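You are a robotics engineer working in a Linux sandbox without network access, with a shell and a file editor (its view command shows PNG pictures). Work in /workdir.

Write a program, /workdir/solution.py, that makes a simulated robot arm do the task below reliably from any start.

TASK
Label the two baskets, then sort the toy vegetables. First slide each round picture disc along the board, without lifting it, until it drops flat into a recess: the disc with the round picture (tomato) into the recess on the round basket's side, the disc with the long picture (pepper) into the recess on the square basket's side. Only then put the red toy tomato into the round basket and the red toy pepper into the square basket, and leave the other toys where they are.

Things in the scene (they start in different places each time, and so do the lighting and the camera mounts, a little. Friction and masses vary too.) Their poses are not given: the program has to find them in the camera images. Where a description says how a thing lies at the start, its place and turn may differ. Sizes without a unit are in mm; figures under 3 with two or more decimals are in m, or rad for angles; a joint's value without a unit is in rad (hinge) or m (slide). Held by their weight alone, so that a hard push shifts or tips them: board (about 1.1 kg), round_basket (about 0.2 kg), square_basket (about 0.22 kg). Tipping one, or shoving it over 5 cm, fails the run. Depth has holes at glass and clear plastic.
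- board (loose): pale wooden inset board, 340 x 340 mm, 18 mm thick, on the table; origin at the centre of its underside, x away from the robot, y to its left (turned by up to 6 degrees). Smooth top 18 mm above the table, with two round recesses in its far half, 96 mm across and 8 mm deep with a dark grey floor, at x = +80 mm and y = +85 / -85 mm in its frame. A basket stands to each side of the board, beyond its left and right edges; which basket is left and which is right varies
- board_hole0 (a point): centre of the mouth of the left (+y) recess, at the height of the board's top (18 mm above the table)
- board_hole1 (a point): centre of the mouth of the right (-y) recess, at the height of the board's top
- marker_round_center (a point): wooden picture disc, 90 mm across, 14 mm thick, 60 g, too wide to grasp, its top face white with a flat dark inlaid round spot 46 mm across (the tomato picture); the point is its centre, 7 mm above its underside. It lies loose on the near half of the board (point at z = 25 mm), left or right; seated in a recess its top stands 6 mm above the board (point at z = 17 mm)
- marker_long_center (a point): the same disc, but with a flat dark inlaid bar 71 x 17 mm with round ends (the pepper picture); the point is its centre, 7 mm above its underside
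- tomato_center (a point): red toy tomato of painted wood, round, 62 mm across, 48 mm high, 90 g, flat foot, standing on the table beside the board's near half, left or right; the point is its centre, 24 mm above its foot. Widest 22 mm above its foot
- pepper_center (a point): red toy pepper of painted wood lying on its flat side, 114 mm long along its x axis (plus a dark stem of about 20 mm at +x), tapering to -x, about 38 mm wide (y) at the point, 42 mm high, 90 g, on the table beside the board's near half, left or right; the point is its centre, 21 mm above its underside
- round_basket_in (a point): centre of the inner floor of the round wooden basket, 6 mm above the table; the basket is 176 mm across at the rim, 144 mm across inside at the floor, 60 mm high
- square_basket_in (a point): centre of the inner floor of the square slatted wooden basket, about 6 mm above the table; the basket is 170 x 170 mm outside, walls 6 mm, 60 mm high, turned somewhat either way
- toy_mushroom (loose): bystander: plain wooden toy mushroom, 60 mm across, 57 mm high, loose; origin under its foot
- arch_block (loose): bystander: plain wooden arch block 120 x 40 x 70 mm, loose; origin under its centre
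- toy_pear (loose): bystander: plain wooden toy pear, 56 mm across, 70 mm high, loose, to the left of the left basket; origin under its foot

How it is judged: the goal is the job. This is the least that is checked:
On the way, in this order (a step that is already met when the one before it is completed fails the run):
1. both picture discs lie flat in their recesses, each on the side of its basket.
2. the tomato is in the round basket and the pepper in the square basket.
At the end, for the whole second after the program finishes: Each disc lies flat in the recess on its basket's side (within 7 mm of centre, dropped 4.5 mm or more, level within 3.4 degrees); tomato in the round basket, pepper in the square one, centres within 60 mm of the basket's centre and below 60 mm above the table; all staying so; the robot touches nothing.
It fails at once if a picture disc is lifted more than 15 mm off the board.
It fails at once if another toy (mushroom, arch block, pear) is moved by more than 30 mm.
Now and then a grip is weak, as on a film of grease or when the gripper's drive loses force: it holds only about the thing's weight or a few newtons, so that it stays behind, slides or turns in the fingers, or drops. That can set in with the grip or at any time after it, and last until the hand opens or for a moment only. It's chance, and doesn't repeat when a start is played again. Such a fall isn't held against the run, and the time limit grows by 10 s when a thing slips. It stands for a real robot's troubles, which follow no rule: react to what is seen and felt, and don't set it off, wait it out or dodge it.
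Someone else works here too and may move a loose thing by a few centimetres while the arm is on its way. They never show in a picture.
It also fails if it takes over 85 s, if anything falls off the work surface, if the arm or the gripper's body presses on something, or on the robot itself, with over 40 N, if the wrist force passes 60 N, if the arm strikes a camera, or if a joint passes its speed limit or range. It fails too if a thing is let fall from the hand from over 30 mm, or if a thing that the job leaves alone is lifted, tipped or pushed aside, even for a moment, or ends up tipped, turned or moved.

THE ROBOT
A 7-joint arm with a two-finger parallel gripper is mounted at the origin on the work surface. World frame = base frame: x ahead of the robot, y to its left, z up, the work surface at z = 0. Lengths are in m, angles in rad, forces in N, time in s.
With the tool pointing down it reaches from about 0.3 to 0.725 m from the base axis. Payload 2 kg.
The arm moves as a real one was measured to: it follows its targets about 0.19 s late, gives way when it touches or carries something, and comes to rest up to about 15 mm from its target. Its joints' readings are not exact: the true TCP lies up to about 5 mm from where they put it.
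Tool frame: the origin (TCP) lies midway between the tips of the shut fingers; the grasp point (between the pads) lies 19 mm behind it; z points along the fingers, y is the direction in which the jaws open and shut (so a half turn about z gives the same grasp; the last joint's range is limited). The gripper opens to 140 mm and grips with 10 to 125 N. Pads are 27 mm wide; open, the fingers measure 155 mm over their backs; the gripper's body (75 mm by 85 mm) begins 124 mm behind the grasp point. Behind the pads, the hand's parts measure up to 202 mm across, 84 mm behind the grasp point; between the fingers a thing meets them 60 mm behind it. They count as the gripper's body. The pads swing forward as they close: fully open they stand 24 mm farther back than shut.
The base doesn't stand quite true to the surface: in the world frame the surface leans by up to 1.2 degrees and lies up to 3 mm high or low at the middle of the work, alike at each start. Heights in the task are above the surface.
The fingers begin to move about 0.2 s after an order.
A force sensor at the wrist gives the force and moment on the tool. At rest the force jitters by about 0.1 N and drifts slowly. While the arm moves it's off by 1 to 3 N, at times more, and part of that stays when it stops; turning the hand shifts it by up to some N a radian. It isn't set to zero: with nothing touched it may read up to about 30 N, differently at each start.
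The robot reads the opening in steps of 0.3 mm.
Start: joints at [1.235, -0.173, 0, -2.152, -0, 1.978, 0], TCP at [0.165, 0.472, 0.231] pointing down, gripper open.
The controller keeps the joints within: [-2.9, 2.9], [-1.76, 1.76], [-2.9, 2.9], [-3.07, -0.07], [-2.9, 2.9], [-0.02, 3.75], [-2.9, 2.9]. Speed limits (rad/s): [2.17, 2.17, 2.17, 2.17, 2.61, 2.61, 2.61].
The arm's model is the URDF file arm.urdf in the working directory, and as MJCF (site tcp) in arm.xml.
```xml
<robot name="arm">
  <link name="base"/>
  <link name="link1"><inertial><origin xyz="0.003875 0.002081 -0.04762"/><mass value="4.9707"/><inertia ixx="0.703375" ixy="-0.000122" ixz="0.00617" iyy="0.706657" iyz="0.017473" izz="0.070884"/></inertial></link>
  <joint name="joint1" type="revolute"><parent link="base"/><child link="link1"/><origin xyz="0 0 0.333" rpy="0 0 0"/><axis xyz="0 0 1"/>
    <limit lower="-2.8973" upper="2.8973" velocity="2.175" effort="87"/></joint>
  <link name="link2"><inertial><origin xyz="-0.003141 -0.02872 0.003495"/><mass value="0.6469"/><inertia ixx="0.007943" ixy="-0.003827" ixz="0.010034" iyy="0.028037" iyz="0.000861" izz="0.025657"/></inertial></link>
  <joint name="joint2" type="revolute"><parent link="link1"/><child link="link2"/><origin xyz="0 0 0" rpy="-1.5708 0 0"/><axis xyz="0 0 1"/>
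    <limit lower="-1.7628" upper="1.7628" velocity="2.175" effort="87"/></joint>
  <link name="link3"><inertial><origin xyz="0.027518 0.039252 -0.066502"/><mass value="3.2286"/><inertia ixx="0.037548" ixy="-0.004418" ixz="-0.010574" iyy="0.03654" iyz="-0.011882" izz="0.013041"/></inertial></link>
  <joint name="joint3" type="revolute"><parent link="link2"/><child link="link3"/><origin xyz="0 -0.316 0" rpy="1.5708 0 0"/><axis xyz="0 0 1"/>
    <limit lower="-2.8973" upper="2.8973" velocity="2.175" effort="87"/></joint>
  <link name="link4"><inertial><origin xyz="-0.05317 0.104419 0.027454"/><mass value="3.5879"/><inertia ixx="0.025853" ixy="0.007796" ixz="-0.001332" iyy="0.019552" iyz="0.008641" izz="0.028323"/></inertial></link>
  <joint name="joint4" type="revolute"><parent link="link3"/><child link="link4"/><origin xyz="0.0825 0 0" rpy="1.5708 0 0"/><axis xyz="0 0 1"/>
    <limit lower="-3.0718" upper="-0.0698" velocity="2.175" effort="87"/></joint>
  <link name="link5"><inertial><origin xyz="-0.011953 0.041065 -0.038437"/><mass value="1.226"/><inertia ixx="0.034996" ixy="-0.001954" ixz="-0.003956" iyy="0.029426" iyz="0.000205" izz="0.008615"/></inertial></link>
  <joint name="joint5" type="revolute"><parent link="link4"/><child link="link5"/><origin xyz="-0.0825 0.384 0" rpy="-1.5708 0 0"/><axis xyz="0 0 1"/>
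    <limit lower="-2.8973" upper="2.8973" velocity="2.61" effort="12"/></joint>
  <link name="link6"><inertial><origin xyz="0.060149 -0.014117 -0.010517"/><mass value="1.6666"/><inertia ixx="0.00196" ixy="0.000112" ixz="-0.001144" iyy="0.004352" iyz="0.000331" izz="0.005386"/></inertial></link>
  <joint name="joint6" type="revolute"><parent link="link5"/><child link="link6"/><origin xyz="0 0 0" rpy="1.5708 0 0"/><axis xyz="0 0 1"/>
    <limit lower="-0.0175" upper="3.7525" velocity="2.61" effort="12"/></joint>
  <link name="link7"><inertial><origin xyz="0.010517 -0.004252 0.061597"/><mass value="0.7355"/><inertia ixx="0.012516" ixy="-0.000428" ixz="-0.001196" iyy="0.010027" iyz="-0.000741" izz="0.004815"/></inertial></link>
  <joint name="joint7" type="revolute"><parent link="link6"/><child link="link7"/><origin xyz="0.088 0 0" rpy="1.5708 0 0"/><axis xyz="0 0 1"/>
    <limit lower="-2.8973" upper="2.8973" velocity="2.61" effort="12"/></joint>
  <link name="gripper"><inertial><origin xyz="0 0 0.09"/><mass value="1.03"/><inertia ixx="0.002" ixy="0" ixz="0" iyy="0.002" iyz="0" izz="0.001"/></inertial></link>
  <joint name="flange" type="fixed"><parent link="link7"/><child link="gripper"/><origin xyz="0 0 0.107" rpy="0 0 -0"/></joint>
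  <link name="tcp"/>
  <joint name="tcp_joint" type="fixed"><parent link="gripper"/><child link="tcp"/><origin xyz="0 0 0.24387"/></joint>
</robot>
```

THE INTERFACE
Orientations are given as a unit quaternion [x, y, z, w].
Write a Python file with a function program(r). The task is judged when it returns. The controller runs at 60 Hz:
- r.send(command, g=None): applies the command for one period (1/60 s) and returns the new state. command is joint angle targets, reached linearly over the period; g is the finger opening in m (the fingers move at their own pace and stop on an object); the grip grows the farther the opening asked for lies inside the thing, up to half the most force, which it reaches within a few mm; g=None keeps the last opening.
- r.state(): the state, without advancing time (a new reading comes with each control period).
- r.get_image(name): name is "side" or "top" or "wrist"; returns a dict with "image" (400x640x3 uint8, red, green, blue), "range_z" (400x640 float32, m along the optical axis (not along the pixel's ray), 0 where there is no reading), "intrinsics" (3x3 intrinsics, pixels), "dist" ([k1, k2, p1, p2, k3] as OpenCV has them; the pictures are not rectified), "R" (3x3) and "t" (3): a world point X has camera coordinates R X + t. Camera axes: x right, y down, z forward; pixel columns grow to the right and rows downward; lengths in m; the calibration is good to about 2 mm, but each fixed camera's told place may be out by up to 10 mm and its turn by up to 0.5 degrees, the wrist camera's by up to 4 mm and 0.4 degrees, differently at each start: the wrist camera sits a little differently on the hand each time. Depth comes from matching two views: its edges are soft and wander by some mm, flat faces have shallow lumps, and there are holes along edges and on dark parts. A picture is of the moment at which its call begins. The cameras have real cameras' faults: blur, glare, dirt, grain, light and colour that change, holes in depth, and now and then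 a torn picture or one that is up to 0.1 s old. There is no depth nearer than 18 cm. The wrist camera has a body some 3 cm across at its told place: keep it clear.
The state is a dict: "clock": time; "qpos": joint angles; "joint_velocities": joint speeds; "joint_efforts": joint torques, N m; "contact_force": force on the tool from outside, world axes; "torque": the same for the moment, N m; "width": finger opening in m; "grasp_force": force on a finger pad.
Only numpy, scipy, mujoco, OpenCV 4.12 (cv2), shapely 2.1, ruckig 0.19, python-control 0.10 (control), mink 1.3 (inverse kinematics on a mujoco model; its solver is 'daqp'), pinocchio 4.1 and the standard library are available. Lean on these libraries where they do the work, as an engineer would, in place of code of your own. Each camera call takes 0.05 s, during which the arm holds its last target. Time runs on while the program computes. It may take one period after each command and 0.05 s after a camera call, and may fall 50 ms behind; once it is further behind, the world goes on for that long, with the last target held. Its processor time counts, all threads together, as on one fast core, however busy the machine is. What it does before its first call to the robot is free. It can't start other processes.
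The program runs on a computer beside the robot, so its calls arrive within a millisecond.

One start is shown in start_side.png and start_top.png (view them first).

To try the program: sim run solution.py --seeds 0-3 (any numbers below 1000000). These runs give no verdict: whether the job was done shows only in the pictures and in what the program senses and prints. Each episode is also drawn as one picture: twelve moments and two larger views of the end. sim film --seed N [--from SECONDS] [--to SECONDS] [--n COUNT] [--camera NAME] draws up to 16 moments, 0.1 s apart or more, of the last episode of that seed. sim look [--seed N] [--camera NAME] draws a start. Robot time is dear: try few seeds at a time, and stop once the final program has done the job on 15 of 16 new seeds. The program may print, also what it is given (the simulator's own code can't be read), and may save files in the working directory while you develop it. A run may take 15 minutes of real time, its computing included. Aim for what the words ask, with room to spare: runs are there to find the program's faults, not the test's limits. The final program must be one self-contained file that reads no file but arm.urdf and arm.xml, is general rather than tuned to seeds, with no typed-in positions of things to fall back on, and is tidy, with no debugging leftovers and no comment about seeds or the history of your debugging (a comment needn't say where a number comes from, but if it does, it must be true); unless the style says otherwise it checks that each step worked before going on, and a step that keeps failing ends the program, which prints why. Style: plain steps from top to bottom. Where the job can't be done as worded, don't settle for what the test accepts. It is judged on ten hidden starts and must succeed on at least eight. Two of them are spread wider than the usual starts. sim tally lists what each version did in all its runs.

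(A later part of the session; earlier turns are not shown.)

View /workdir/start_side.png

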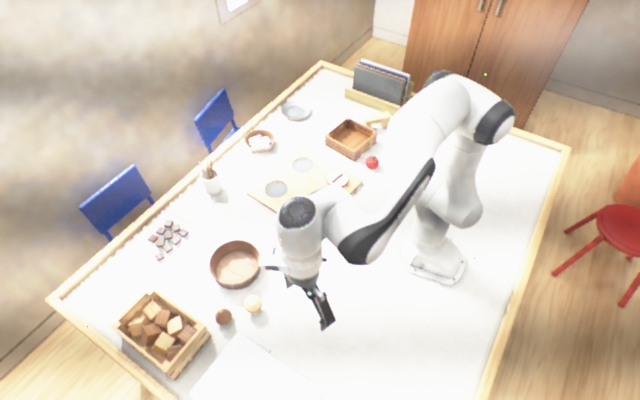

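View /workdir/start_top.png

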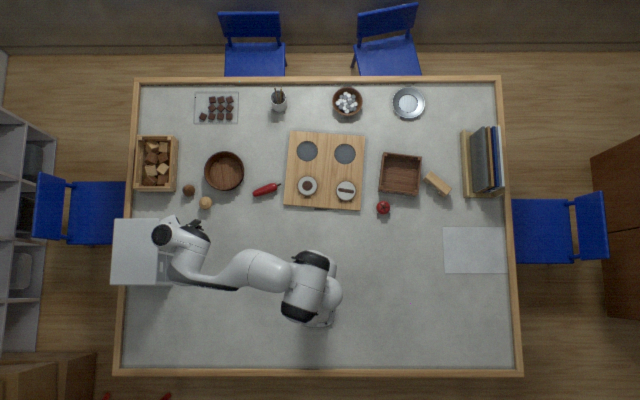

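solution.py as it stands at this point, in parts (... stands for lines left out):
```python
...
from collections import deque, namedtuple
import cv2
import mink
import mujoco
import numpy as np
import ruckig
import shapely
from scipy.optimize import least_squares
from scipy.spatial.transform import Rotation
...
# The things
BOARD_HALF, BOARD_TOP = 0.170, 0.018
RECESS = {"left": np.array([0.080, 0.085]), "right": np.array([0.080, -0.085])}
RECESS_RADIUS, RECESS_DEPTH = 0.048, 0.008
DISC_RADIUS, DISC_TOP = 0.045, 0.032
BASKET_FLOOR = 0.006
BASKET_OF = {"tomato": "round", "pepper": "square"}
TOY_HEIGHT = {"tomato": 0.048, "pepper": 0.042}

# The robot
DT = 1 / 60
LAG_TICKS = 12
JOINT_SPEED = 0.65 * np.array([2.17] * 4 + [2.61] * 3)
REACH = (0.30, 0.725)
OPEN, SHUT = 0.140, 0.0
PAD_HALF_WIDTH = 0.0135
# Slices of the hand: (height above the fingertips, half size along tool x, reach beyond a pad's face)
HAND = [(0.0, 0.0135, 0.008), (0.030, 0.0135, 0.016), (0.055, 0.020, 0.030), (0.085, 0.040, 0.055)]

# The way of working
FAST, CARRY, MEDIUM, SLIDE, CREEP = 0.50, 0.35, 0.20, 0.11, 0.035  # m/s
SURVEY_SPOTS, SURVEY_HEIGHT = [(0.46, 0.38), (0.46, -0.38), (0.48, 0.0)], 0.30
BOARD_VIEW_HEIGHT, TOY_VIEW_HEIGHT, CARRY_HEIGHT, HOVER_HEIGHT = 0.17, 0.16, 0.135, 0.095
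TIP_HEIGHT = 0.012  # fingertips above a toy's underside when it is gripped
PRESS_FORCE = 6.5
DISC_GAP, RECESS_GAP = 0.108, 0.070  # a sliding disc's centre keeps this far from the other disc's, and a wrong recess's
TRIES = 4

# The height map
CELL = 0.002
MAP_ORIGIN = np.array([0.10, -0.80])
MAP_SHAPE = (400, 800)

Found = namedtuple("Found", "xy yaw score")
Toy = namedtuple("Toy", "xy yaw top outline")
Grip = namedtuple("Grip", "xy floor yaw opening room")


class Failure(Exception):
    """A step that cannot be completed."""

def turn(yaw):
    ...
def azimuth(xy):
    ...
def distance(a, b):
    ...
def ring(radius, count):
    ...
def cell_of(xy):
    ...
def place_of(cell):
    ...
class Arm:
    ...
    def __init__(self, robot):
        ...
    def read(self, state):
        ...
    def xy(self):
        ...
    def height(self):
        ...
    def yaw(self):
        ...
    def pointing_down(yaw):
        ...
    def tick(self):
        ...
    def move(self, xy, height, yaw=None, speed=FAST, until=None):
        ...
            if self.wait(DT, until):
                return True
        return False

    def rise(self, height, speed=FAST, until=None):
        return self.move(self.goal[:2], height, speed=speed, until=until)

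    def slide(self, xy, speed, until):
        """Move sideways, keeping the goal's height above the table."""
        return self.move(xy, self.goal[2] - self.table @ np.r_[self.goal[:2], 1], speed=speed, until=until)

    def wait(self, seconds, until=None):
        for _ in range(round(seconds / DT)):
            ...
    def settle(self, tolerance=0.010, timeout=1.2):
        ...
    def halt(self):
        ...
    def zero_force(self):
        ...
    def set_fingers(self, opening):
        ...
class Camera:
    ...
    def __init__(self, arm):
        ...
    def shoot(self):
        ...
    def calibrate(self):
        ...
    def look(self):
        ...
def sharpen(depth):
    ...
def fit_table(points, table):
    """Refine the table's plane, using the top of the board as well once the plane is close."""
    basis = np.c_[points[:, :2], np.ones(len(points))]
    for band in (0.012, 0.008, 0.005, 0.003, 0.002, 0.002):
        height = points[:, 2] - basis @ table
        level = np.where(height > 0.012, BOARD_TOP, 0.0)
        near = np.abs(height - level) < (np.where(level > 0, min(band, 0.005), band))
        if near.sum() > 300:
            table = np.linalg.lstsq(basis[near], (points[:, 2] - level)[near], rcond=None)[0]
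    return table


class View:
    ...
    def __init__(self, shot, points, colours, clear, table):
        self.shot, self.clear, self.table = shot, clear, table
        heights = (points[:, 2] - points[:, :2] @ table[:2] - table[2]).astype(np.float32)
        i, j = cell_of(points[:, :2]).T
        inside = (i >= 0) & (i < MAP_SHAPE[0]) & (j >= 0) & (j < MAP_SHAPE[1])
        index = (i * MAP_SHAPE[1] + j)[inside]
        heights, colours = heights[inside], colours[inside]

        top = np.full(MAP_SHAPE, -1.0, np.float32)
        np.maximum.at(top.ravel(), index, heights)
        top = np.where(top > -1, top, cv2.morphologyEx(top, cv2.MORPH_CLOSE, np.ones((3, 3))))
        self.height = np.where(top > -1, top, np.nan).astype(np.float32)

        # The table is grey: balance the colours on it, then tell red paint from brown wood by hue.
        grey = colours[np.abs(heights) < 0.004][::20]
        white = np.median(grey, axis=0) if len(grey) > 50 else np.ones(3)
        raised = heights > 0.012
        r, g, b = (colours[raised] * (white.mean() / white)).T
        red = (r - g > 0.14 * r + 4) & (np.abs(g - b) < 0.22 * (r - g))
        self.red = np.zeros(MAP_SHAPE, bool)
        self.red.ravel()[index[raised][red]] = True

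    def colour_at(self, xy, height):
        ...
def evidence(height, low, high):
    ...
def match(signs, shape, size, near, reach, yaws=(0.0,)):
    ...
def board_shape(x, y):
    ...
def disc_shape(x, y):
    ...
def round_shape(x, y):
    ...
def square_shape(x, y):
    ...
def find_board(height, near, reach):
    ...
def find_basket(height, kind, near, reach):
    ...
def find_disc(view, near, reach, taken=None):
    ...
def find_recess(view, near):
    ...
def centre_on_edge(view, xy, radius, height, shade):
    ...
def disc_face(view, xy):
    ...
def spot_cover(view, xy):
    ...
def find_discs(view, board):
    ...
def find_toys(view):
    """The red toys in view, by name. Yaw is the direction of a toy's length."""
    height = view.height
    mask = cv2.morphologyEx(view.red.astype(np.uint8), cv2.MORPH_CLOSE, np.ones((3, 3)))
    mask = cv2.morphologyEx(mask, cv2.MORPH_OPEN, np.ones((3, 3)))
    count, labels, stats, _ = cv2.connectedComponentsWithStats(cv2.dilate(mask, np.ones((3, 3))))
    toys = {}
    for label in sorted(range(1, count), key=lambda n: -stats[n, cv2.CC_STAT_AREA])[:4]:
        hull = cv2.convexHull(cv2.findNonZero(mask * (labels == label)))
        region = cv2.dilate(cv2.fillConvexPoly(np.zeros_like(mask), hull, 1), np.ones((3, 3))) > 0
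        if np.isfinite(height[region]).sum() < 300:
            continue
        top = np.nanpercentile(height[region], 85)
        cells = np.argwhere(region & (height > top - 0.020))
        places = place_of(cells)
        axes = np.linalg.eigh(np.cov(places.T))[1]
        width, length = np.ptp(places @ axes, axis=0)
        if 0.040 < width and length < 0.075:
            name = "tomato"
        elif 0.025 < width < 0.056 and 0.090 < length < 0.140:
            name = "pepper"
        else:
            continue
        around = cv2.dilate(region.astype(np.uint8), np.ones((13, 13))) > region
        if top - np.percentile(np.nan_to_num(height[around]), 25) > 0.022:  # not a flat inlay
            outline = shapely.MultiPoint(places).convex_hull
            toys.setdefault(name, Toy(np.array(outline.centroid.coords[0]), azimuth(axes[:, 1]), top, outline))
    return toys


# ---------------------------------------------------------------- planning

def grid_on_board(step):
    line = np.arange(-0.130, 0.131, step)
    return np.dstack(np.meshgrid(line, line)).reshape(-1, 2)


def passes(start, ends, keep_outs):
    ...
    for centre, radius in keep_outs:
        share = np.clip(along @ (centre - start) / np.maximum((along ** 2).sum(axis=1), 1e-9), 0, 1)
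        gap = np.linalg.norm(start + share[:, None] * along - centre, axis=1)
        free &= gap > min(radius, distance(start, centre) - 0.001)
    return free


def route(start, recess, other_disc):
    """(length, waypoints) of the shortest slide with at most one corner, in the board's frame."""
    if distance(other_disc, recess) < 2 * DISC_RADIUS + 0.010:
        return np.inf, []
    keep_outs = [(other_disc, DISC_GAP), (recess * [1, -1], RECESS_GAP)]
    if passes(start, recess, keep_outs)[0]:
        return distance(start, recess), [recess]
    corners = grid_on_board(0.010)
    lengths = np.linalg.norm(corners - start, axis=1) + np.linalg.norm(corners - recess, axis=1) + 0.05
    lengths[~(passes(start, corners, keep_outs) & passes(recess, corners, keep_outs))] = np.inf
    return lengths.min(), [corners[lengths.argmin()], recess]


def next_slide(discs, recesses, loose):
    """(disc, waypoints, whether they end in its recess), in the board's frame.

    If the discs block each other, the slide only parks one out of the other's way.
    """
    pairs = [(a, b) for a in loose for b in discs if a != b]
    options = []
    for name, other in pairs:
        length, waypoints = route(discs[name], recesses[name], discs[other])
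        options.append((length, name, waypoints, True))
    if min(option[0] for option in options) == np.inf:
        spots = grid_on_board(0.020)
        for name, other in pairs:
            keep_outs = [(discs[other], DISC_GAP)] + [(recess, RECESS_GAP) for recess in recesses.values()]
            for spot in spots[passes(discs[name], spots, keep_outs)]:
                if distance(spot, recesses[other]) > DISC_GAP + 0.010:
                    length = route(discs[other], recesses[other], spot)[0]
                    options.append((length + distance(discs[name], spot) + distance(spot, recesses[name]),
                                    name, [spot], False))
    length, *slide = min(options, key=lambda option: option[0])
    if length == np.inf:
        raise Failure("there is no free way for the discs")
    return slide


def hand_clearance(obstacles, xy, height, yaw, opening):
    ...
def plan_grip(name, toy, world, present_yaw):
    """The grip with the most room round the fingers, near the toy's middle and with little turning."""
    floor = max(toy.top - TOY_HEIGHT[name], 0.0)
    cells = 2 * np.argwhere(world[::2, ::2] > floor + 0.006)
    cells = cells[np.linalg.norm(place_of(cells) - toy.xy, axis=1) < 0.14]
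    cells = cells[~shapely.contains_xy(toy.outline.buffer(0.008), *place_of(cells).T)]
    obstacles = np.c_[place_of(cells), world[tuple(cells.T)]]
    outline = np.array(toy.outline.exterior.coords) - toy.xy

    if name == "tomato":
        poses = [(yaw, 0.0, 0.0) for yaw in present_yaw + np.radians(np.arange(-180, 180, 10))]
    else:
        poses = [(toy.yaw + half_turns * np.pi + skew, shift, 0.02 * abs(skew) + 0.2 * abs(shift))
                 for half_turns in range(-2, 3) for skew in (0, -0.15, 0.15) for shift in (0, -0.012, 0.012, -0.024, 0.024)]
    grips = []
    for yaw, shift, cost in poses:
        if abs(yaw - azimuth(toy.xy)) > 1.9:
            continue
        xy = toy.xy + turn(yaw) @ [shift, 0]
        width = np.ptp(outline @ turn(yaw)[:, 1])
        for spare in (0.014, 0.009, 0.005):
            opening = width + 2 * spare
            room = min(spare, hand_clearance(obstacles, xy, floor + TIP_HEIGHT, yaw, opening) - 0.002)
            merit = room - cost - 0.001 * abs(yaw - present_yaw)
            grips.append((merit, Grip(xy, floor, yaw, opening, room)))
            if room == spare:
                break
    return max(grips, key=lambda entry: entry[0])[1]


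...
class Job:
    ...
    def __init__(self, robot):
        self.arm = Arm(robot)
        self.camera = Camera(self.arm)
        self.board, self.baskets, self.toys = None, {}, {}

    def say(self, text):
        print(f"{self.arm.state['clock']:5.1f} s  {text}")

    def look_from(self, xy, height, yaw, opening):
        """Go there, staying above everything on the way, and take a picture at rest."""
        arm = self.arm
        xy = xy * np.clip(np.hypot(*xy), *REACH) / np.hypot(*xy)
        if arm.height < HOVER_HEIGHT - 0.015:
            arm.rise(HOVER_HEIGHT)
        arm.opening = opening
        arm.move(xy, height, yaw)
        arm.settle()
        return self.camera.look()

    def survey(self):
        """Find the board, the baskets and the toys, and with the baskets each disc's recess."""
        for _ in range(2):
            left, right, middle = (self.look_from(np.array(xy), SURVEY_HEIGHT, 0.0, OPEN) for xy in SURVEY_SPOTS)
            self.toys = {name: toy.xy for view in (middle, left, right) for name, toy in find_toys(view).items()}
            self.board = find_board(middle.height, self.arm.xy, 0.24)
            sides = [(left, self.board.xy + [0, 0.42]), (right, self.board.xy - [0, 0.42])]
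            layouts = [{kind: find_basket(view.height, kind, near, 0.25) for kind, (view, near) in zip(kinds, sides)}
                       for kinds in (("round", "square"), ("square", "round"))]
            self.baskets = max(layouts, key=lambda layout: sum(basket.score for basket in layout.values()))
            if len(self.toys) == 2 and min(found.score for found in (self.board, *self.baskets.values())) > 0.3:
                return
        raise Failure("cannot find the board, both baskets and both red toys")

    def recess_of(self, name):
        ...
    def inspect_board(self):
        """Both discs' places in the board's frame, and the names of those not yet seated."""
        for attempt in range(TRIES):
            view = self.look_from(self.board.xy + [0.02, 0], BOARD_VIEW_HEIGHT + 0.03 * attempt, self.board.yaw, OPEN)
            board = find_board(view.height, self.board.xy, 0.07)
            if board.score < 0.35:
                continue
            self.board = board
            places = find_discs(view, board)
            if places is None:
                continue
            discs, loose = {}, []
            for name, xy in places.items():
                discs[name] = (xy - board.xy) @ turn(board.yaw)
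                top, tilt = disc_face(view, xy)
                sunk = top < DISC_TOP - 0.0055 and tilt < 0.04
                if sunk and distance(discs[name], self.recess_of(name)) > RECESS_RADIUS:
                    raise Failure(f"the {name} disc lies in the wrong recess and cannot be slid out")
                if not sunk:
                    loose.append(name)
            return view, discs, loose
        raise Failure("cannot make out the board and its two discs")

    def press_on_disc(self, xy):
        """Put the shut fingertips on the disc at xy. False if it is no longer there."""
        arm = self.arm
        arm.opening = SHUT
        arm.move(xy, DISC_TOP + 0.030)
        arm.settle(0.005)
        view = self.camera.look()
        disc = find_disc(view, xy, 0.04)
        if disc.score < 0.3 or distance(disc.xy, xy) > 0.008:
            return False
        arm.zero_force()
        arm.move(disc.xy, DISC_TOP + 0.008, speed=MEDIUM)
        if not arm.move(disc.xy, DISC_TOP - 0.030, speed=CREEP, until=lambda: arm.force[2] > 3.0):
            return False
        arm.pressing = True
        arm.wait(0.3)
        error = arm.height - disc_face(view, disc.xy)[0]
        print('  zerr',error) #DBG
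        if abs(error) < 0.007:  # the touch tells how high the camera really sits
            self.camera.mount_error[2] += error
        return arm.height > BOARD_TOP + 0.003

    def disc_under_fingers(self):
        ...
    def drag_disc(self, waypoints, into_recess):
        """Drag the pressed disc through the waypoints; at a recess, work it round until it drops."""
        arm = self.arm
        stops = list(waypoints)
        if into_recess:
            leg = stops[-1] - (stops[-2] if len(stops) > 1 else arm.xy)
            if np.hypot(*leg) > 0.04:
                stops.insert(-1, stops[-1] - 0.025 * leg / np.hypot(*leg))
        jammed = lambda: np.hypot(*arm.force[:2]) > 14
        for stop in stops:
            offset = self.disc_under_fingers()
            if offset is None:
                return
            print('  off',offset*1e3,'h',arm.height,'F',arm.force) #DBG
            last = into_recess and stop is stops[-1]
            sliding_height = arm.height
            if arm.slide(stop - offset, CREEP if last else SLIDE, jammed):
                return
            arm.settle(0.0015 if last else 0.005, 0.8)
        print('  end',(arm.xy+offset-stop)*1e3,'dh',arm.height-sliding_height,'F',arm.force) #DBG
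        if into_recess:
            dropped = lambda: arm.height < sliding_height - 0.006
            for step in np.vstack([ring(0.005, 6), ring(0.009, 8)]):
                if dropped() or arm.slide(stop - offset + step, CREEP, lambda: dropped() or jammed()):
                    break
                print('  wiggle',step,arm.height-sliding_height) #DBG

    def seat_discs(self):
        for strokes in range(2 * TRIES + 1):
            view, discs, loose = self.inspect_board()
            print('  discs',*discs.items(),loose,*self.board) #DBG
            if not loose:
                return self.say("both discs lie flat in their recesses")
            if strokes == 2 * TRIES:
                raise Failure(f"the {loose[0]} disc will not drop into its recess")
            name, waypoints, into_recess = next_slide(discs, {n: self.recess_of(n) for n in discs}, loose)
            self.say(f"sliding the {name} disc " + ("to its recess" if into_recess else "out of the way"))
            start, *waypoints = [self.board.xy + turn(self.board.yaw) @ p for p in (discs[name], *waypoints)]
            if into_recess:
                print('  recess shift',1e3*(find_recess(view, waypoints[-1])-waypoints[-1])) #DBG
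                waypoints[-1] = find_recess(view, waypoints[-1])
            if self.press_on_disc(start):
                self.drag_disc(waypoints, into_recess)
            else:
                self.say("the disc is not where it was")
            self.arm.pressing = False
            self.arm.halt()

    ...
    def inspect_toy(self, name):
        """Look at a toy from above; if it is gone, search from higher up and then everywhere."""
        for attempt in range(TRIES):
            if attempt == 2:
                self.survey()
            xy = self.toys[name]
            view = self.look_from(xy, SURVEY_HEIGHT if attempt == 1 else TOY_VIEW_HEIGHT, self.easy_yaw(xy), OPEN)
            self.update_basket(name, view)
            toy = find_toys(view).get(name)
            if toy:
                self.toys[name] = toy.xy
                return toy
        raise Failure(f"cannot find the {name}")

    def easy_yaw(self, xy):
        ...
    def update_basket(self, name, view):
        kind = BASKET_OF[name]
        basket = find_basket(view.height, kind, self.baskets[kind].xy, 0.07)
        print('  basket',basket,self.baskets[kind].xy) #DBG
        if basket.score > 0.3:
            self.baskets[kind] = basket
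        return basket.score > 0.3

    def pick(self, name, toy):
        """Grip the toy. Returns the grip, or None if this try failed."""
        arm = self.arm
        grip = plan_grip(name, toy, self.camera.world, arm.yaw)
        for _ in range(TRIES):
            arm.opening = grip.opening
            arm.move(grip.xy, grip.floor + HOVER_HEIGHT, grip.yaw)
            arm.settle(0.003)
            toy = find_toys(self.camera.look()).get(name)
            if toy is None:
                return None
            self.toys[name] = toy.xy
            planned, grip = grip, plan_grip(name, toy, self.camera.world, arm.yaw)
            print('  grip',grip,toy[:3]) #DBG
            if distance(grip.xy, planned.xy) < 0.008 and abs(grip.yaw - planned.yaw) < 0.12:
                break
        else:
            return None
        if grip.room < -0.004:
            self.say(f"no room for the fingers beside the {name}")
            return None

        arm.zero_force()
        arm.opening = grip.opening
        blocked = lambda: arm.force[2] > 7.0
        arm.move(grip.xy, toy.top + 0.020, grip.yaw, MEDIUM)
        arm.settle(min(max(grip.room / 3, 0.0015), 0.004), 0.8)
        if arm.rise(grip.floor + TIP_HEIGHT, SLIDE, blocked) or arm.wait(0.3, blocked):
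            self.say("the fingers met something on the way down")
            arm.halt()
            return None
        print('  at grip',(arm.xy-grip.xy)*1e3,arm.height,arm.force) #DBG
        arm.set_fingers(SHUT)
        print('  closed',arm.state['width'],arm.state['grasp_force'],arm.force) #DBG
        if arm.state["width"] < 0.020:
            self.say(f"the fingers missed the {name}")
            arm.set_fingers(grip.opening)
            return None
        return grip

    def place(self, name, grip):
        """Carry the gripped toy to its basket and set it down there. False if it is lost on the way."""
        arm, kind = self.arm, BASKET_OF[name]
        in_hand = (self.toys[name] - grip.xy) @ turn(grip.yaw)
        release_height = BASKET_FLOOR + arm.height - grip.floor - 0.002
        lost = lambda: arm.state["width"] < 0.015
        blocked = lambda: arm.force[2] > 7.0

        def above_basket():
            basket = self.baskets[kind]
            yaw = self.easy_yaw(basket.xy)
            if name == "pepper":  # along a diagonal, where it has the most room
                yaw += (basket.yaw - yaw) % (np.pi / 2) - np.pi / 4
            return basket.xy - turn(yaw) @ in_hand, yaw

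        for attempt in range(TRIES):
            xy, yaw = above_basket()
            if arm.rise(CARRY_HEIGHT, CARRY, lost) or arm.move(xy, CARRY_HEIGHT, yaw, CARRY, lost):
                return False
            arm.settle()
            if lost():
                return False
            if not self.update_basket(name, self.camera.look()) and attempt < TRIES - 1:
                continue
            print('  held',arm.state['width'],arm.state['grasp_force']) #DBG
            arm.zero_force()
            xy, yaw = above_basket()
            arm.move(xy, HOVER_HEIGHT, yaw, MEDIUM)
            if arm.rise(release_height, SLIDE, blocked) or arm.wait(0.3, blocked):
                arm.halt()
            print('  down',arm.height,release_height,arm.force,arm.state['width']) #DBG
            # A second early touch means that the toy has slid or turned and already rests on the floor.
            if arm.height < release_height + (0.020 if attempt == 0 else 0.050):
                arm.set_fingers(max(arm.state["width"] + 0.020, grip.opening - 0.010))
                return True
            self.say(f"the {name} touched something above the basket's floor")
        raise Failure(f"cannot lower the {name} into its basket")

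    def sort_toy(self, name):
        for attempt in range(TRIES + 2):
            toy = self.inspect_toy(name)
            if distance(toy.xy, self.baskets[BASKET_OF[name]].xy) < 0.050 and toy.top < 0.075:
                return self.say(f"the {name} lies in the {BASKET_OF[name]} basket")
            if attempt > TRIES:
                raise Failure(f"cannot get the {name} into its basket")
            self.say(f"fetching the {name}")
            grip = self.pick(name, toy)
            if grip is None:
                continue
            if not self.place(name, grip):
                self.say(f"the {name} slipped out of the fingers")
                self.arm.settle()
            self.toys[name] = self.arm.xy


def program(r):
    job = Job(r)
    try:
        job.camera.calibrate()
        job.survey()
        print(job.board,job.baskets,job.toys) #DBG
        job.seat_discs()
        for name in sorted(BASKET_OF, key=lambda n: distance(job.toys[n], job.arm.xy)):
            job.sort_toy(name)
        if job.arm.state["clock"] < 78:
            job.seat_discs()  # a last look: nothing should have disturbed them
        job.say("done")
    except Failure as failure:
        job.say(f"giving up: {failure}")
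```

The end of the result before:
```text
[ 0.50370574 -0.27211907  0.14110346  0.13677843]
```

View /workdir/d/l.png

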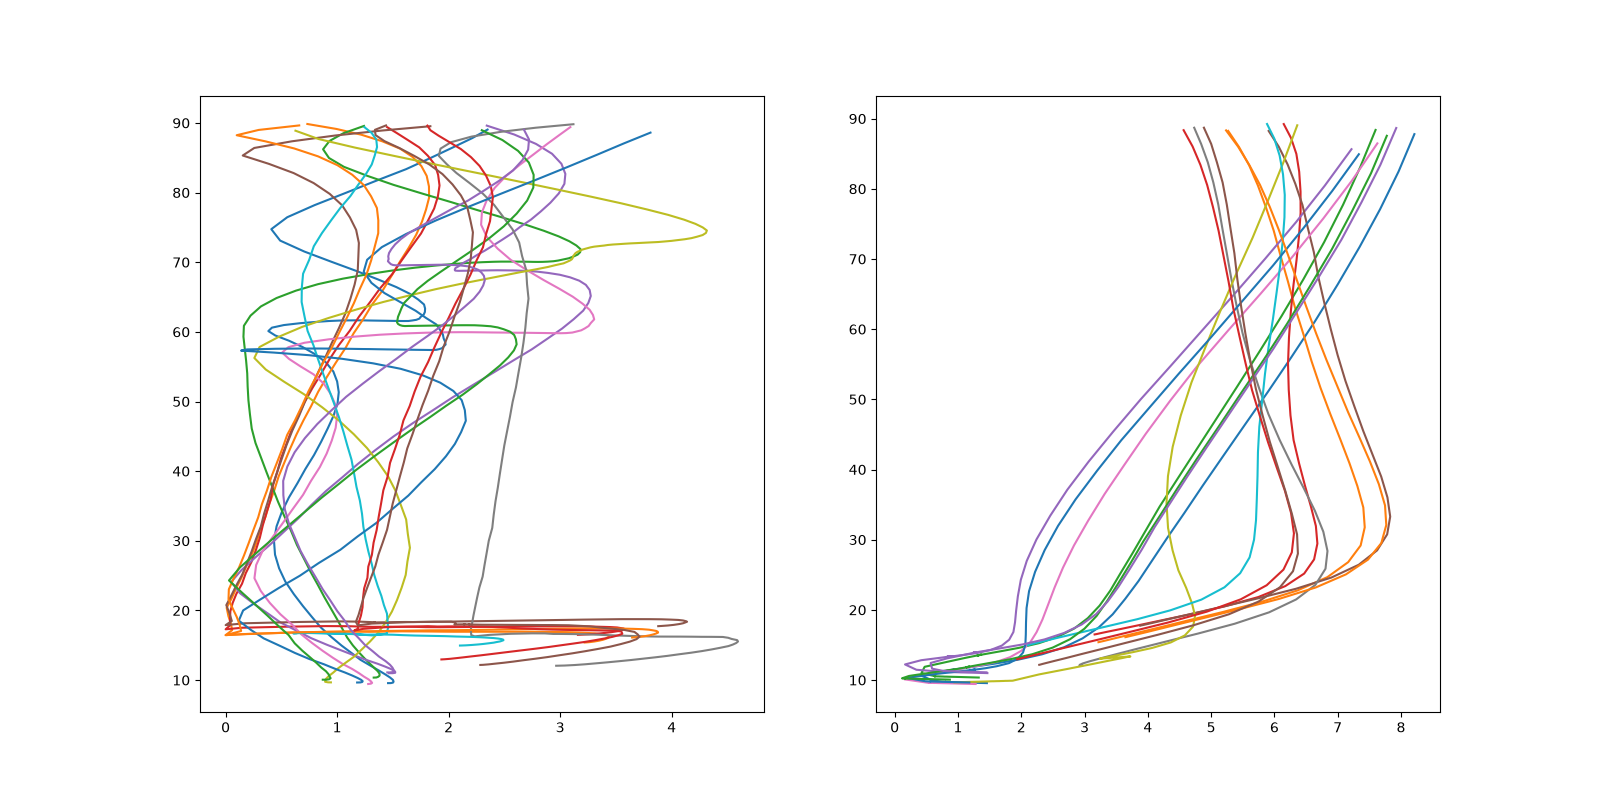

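```bash
cd /workdir; python - <<'E'
s=open('solution.py').read()
def rep(a,b):
    global s
    assert a in s,a
    s=s.replace(a,b)
# toys
a=s.index("        hull = cv2.convexHull("); b=s.index("# ---------------------------------------------------------------- planning")
s=s[:a]+'''        paint = cv2.fillConvexPoly(np.zeros_like(mask), cv2.convexHull(cv2.findNonZero(mask * (labels == label))), 1)
        if np.isfinite(height[paint > 0]).sum() < 200:
            continue
        nearby = cv2.dilate(paint, cv2.getStructuringElement(cv2.MORPH_ELLIPSE, (11, 11)))
        top = np.nanpercentile(height[paint > 0], 85)
        floor = np.percentile(np.nan_to_num(height[cv2.dilate(nearby, np.ones((7, 7))) > nearby]), 40)
        # The outline comes from the heights, since glare and dirt take the red out of parts of a toy.
        body = cv2.morphologyEx(nearby * (height > floor + 0.020), cv2.MORPH_CLOSE, np.ones((2, 2)), anchor=(0, 0))
'''.replace('''        body = cv2.morphologyEx(nearby * (height > floor + 0.020), cv2.MORPH_CLOSE, np.ones((2, 2)), anchor=(0, 0))
''','''        body = cv2.morphologyEx(paint | nearby * (height > floor + 0.020), cv2.MORPH_OPEN, np.ones((5, 5)))
        parts = cv2.connectedComponents(body)[1]
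        places = place_of(np.argwhere((parts == np.bincount(parts[paint > 0]).argmax()) & (nearby > 0)))
        axes = np.linalg.eigh(np.cov(places.T))[1]
        width, length = np.ptp(places @ axes, axis=0)
        if 0.036 < width and length < 0.080 and top - floor > 0.044:
            name = "tomato"
        elif 0.025 < width < 0.062 and 0.085 < length < 0.145 and top - floor > 0.028:
            name = "pepper"
        else:
            continue
        outline = shapely.MultiPoint(places).convex_hull
        toys.setdefault(name, Toy(places.mean(axis=0), azimuth(axes[:, 1]), floor, top, outline))
    return toys


''')+s[b:]
rep('"xy yaw top outline"','"xy yaw floor top outline"')
rep('TOY_HEIGHT = {"tomato": 0.048, "pepper": 0.042}\n','')
rep("    floor = max(toy.top - TOY_HEIGHT[name], 0.0)\n","    floor = toy.floor\n")
rep("(np.abs(g - b) < 0.22 * (r - g))","(g - b < 0.22 * (r - g))")
# table
rep('''    for band in (0.012,''','''    if not table.any():
        table = np.array([0, 0, np.percentile(points[:, 2], 35)])
    for band in (0.012,''')
# discs
rep('''        error = arm.height - disc_face(view, disc.xy)[0]
        print('  zerr',error) #DBG
        if abs(error) < 0.007:  # the touch tells how high the camera really sits
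            self.camera.mount_error[2] += error
''','''        print('  zerr',arm.height - DISC_TOP) #DBG
        if abs(disc_face(view, disc.xy)[0] - DISC_TOP) < 0.0025 and abs(arm.height - DISC_TOP) < 0.007:
            self.camera.mount_error[2] += arm.height - DISC_TOP  # the touch tells how high the camera really sits
''')
rep("sliding_height = arm.height\n","sliding_height = max(arm.height, DISC_TOP - 0.001)\n")
rep('''                if sunk and distance(discs[name], self.recess_of(name)) > RECESS_RADIUS:''','''                miss = distance(discs[name], self.recess_of(name))
                if sunk and miss > 2 * RECESS_RADIUS:''')
rep("                if not sunk:\n","                if not sunk or miss > 0.007:\n")
rep("def route(start, recess, other_disc):","def route(start, recess, other_disc, gap=DISC_GAP):")
rep("[(other_disc, DISC_GAP), (recess","[(other_disc, gap), (recess")
rep('''                if distance(spot, recesses[other]) > DISC_GAP + 0.010:
                    length = route(discs[other], recesses[other], spot)[0]''','''                if distance(spot, recesses[other]) > PARKING_GAP:
                    length = route(discs[other], recesses[other], spot, PARKING_GAP)[0]''')
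rep("DISC_GAP, RECESS_GAP = 0.108, 0.070  # a sliding disc's centre keeps this far from the other disc's, and a wrong recess's\n",
"DISC_GAP, PARKING_GAP = 0.108, 0.122  # between the discs' centres\nRECESS_GAP = 0.070  # between the centres of a sliding disc and a recess it must pass\n")
# survey
rep('''    def survey(self):
        """Find the board, the baskets and the toys, and with the baskets each disc's recess."""
        for _ in range(2):
            left, right, middle = (self.look_from(np.array(xy), SURVEY_HEIGHT, 0.0, OPEN) for xy in SURVEY_SPOTS)
            self.toys = {name: toy.xy for view in (middle, left, right) for name, toy in find_toys(view).items()}
''','''    def survey(self, wanted):
        """Look over the table for the board, the baskets and the wanted toys."""
        for shift in (0.0, -0.08):
            left, right, middle = (self.look_from(np.array([x + shift, y]), SURVEY_HEIGHT, 0.0)
                                   for x, y in SURVEY_SPOTS)
            toys = {name: toy.xy for view in (middle, left, right) for name, toy in find_toys(view).items()}
            self.toys.update(toys)
''')
rep('''            if len(self.toys) == 2 and min(found.score for found in (self.board, *self.baskets.values())) > 0.3:
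                return
        raise Failure("cannot find the board, both baskets and both red toys")''','''            missing = [name for name in wanted if name not in toys]
            missing += [f"{kind} basket" for kind, basket in self.baskets.items() if basket.score < 0.35]
            missing += ["board"] * bool(self.board.score < 0.3)
            if not missing:
                return
        raise Failure("cannot find the " + " or the ".join(missing))''')
rep("self.board = find_board(middle.height, self.arm.xy, 0.24)","self.board = find_board(middle.height, self.arm.xy, 0.28)")
rep("self.survey()","self.survey([name])"); rep("job.survey()","job.survey(BASKET_OF)")
rep("def look_from(self, xy, height, yaw, opening):","def look_from(self, xy, height, yaw):")
rep("        arm.opening = opening\n        arm.move(xy, height, yaw)","        arm.opening = OPEN\n        arm.move(within_reach(xy, VIEW_REACH), height, yaw)")
rep("        xy = xy * np.clip(np.hypot(*xy), *REACH) / np.hypot(*xy)\n","")
rep("self.board.yaw, OPEN)","self.board.yaw)"); rep("self.easy_yaw(xy), OPEN)","self.easy_yaw(xy))")
rep("REACH = (0.30, 0.725)","REACH, VIEW_REACH = (0.26, 0.76), (0.32, 0.69)  # from the base axis: near the table, and higher up")
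rep('''def ring(''','''def within_reach(xy, reach):
    return xy * np.clip(np.hypot(*xy), *reach) / np.hypot(*xy)


def ring(''')
rep("return basket.xy - turn(yaw) @ in_hand, yaw","return within_reach(basket.xy - turn(yaw) @ in_hand, REACH), yaw")
rep('''            self.say(f"fetching the {name}")''','''            if distance(within_reach(toy.xy, REACH), toy.xy) > 0.001:
                raise Failure(f"the {name} lies out of reach")
            self.say(f"fetching the {name}")''')
rep(".xy) < 0.050 and toy.top",".xy) < 0.054 and toy.top")
# place
rep('''        blocked = lambda: arm.force[2] > 7.0

        def above''','''
        def above''')
rep('''        for attempt in range(TRIES):
            xy, yaw = above_basket()
''','''        if arm.rise(grip.floor + 0.045, SLIDE, lost):
            return False
        touches = 0
        for attempt in range(TRIES):
            xy, yaw = above_basket()
''')
rep('''            if arm.rise(release_height, SLIDE, blocked) or arm.wait(0.3, blocked):
                arm.halt()
''','''            # After one early touch the basket has been seen anew, so a second one means that the toy
            # has slid or turned in the fingers: a firmer push rights it on the basket's floor.
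            arm.lower(release_height, 15.0 if touches else 7.0)
''')
rep('''            # A second early touch means that the toy has slid or turned and already rests on the floor.
            if arm.height < release_height + (0.020 if attempt == 0 else 0.050):''','''            if lost():
                return False
            if arm.height < release_height + (0.045 if touches else 0.015):''')
rep('''            self.say(f"the {name} touched something''','''            touches += 1
            self.say(f"the {name} touched something''')
rep('''        blocked = lambda: arm.force[2] > 7.0
        arm.move(grip.xy, toy.top''','''        arm.move(grip.xy, toy.top''')
rep('''        if arm.rise(grip.floor + TIP_HEIGHT, SLIDE, blocked) or arm.wait(0.3, blocked):
            self.say("the fingers met something on the way down")
            arm.halt()
''','''        if not arm.lower(grip.floor + TIP_HEIGHT, 7.0):
            self.say("the fingers met something on the way down")
''')
rep('''    def slide(self''','''    def lower(self, height, force_limit):
        """Go straight down. Stops and returns False if something pushes back too hard."""
        blocked = lambda: self.force[2] > force_limit
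        if self.rise(height, SLIDE, blocked) or self.wait(0.3, blocked):
            self.halt()
            return False
        return True

    def slide(self''')
rep("TIP_HEIGHT = 0.012","TIP_HEIGHT = 0.013")
rep("grip.floor - 0.002\n","grip.floor\n")
rep("toy[:3])","toy[:4])")
rep("        print('  basket',basket,self.baskets[kind].xy) #DBG\n","        if basket.score>.01: print('  basket',*basket,self.baskets[kind].xy) #DBG\n")
open('solution.py','w').write(s)
E
cat > t2.py <<'E'
import solution as S, pickle, numpy as np, sys, glob
np.set_printoptions(precision=4,suppress=True,legacy='1.25')
class R:
    def state(s): return s.s
    def get_image(s,n): return s.o
S.sharpen=lambda d:d
for n in sys.argv[1:]:
    sh,L=pickle.load(open(n,'rb')); r=R(); r.s=sh[0]['s']; arm=S.Arm(r); cam=S.Camera(arm); print(n)
    for i,x in enumerate(sh):
        r.o=x['o']; arm.read(x['s']); v=cam.look()
        t=S.find_toys(v)
        if t: print(i,round(x['s']['clock'],1),*[f"{k} {a.xy} yaw{a.yaw:.2f} fl{a.floor*1e3:.0f} top{a.top*1e3:.0f} A{a.outline.area*1e6:.0f}" for k,a in t.items()])
        if i==0:
            shot,P,_=cam.shoot(); P=P[::6,::6][(shot['range_z']>0)[::6,::6]&v.clear[::6,::6]]; T=arm.table; P[:,2]-=P[:,:2]@T[:2]+T[2]; bad=0
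            for a in np.arange(0,6.28,.4):
                for c in(-.012,0,.012):
                    t=np.r_[.032*np.cos(a),.032*np.sin(a),c-.016*np.cos(a)]; Q=P.copy(); Q[:,2]+=Q[:,:2]@t[:2]+t[2]
                    bad+=np.abs(S.fit_table(Q,np.zeros(3))-t).max()>.002
            print('bad plane fits',bad)
E
python t2.py d/r230548.pkl d/r231580.pkl d/r231650.pkl d/r231590.pkl
```

```text
d/r230548.pkl
0 1.9 tomato [0.4065 0.2767] yaw-2.42 fl0 top49 A2726
bad plane fits 0
1 4.6 pepper [ 0.3786 -0.3211] yaw1.24 fl0 top40 A4094
2 7.2 pepper [ 0.3778 -0.3149] yaw1.23 fl0 top40 A4016 tomato [0.4069 0.2652] yaw3.04 fl0 top50 A2594
9 21.6 tomato [0.4061 0.2696] yaw3.11 fl0 top50 A2534
10 22.9 tomato [0.4056 0.2675] yaw3.11 fl1 top50 A2256
14 30.8 tomato [0.4036 0.2758] yaw2.15 fl0 top50 A2706
15 32.9 tomato [0.4028 0.2767] yaw1.92 fl0 top50 A2752
17 42.4 tomato [0.6184 0.3144] yaw2.29 fl6 top55 A2772
18 45.2 pepper [ 0.3764 -0.3179] yaw1.23 fl0 top40 A4016
19 47.2 pepper [ 0.3797 -0.3143] yaw1.23 fl1 top41 A4106
21 57.0 pepper [ 0.5463 -0.3921] yaw1.07 fl7 top47 A4016
d/r231580.pkl
0 2.0 tomato [0.3346 0.2844] yaw-3.02 fl0 top49 A2750
bad plane fits 0
1 4.8 pepper [ 0.4074 -0.3178] yaw2.46 fl0 top40 A4352
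2 6.5 pepper [ 0.4114 -0.3128] yaw2.46 fl0 top41 A4640 tomato [0.3344 0.2736] yaw-3.01 fl0 top49 A2676
12 26.7 tomato [0.3292 0.2829] yaw1.01 fl0 top49 A2730
13 28.1 tomato [0.3279 0.2838] yaw1.24 fl0 top50 A2676
15 36.6 tomato [0.5397 0.3886] yaw1.37 fl6 top55 A2774
16 39.3 pepper [ 0.4086 -0.3166] yaw2.49 fl1 top41 A4508
17 40.6 pepper [ 0.4105 -0.3157] yaw2.48 fl1 top41 A4766
19 49.1 pepper [ 0.5307 -0.4286] yaw2.18 fl6 top46 A3964
d/r231650.pkl
0 2.0 tomato [0.4981 0.2915] yaw1.03 fl0 top49 A2626
bad plane fits 0
1 4.8 pepper [ 0.354  -0.2659] yaw1.94 fl0 top40 A4020
2 6.5 pepper [ 0.3544 -0.2596] yaw1.94 fl0 top40 A3942 tomato [0.4992 0.2813] yaw2.68 fl0 top50 A2626
3 8.1 tomato [0.5011 0.2832] yaw3.01 fl0 top50 A2592
6 14.3 tomato [0.5015 0.2832] yaw3.01 fl0 top50 A2554
7 15.9 tomato [0.4995 0.2857] yaw2.77 fl0 top50 A2512
8 17.3 tomato [0.4997 0.2857] yaw2.90 fl1 top50 A2504
10 23.0 tomato [0.5013 0.2839] yaw3.08 fl0 top50 A2568
13 27.7 tomato [0.5031 0.2828] yaw-2.98 fl1 top50 A2220
14 31.5 tomato [0.5013 0.2835] yaw3.06 fl0 top50 A2534
15 33.0 tomato [0.498  0.2909] yaw1.87 fl0 top49 A2718
16 34.7 tomato [0.4978 0.2916] yaw1.61 fl0 top50 A2670
17 41.2 pepper [ 0.3608 -0.2706] yaw1.87 fl0 top41 A3512
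18 45.0 pepper [ 0.3573 -0.2673] yaw1.94 fl1 top41 A3936 tomato [ 0.4988 -0.4166] yaw0.93 fl6 top55 A2768
19 46.6 pepper [ 0.3526 -0.2647] yaw1.94 fl1 top41 A3938
20 48.2 pepper [ 0.3555 -0.2612] yaw1.93 fl1 top41 A4000
22 58.2 pepper [0.5048 0.4979] yaw2.58 fl7 top46 A4168
d/r231590.pkl
0 2.0 tomato [0.463  0.3045] yaw0.89 fl-0 top49 A2630
bad plane fits 0
1 4.8 pepper [ 0.4153 -0.3762] yaw-3.04 fl0 top40 A3824
2 6.5 pepper [ 0.417  -0.3689] yaw-3.02 fl0 top41 A3670 tomato [0.4649 0.2939] yaw2.69 fl0 top49 A2610
3 8.1 pepper [ 0.4341 -0.3648] yaw-3.12 fl0 top41 A2946
4 9.5 pepper [ 0.4226 -0.3674] yaw-3.07 fl0 top41 A3274
7 16.5 pepper [ 0.4326 -0.3643] yaw3.11 fl0 top41 A2346
12 27.0 pepper [ 0.4154 -0.3757] yaw-3.02 fl0 top40 A3922
13 28.4 pepper [ 0.4149 -0.3759] yaw-3.02 fl1 top40 A3840
14 34.8 tomato [0.4659 0.3086] yaw2.77 fl0 top50 A2588
15 38.7 pepper [0.5876 0.4003] yaw2.68 fl6 top46 A3966 tomato [0.4663 0.3087] yaw2.82 fl0 top50 A2638
16 40.1 tomato [0.4625 0.3044] yaw1.61 fl0 top50 A2724
17 41.5 tomato [0.4609 0.3038] yaw1.25 fl0 top50 A2674
19 51.5 tomato [ 0.5777 -0.4179] yaw1.17 fl6 top56 A2672
```

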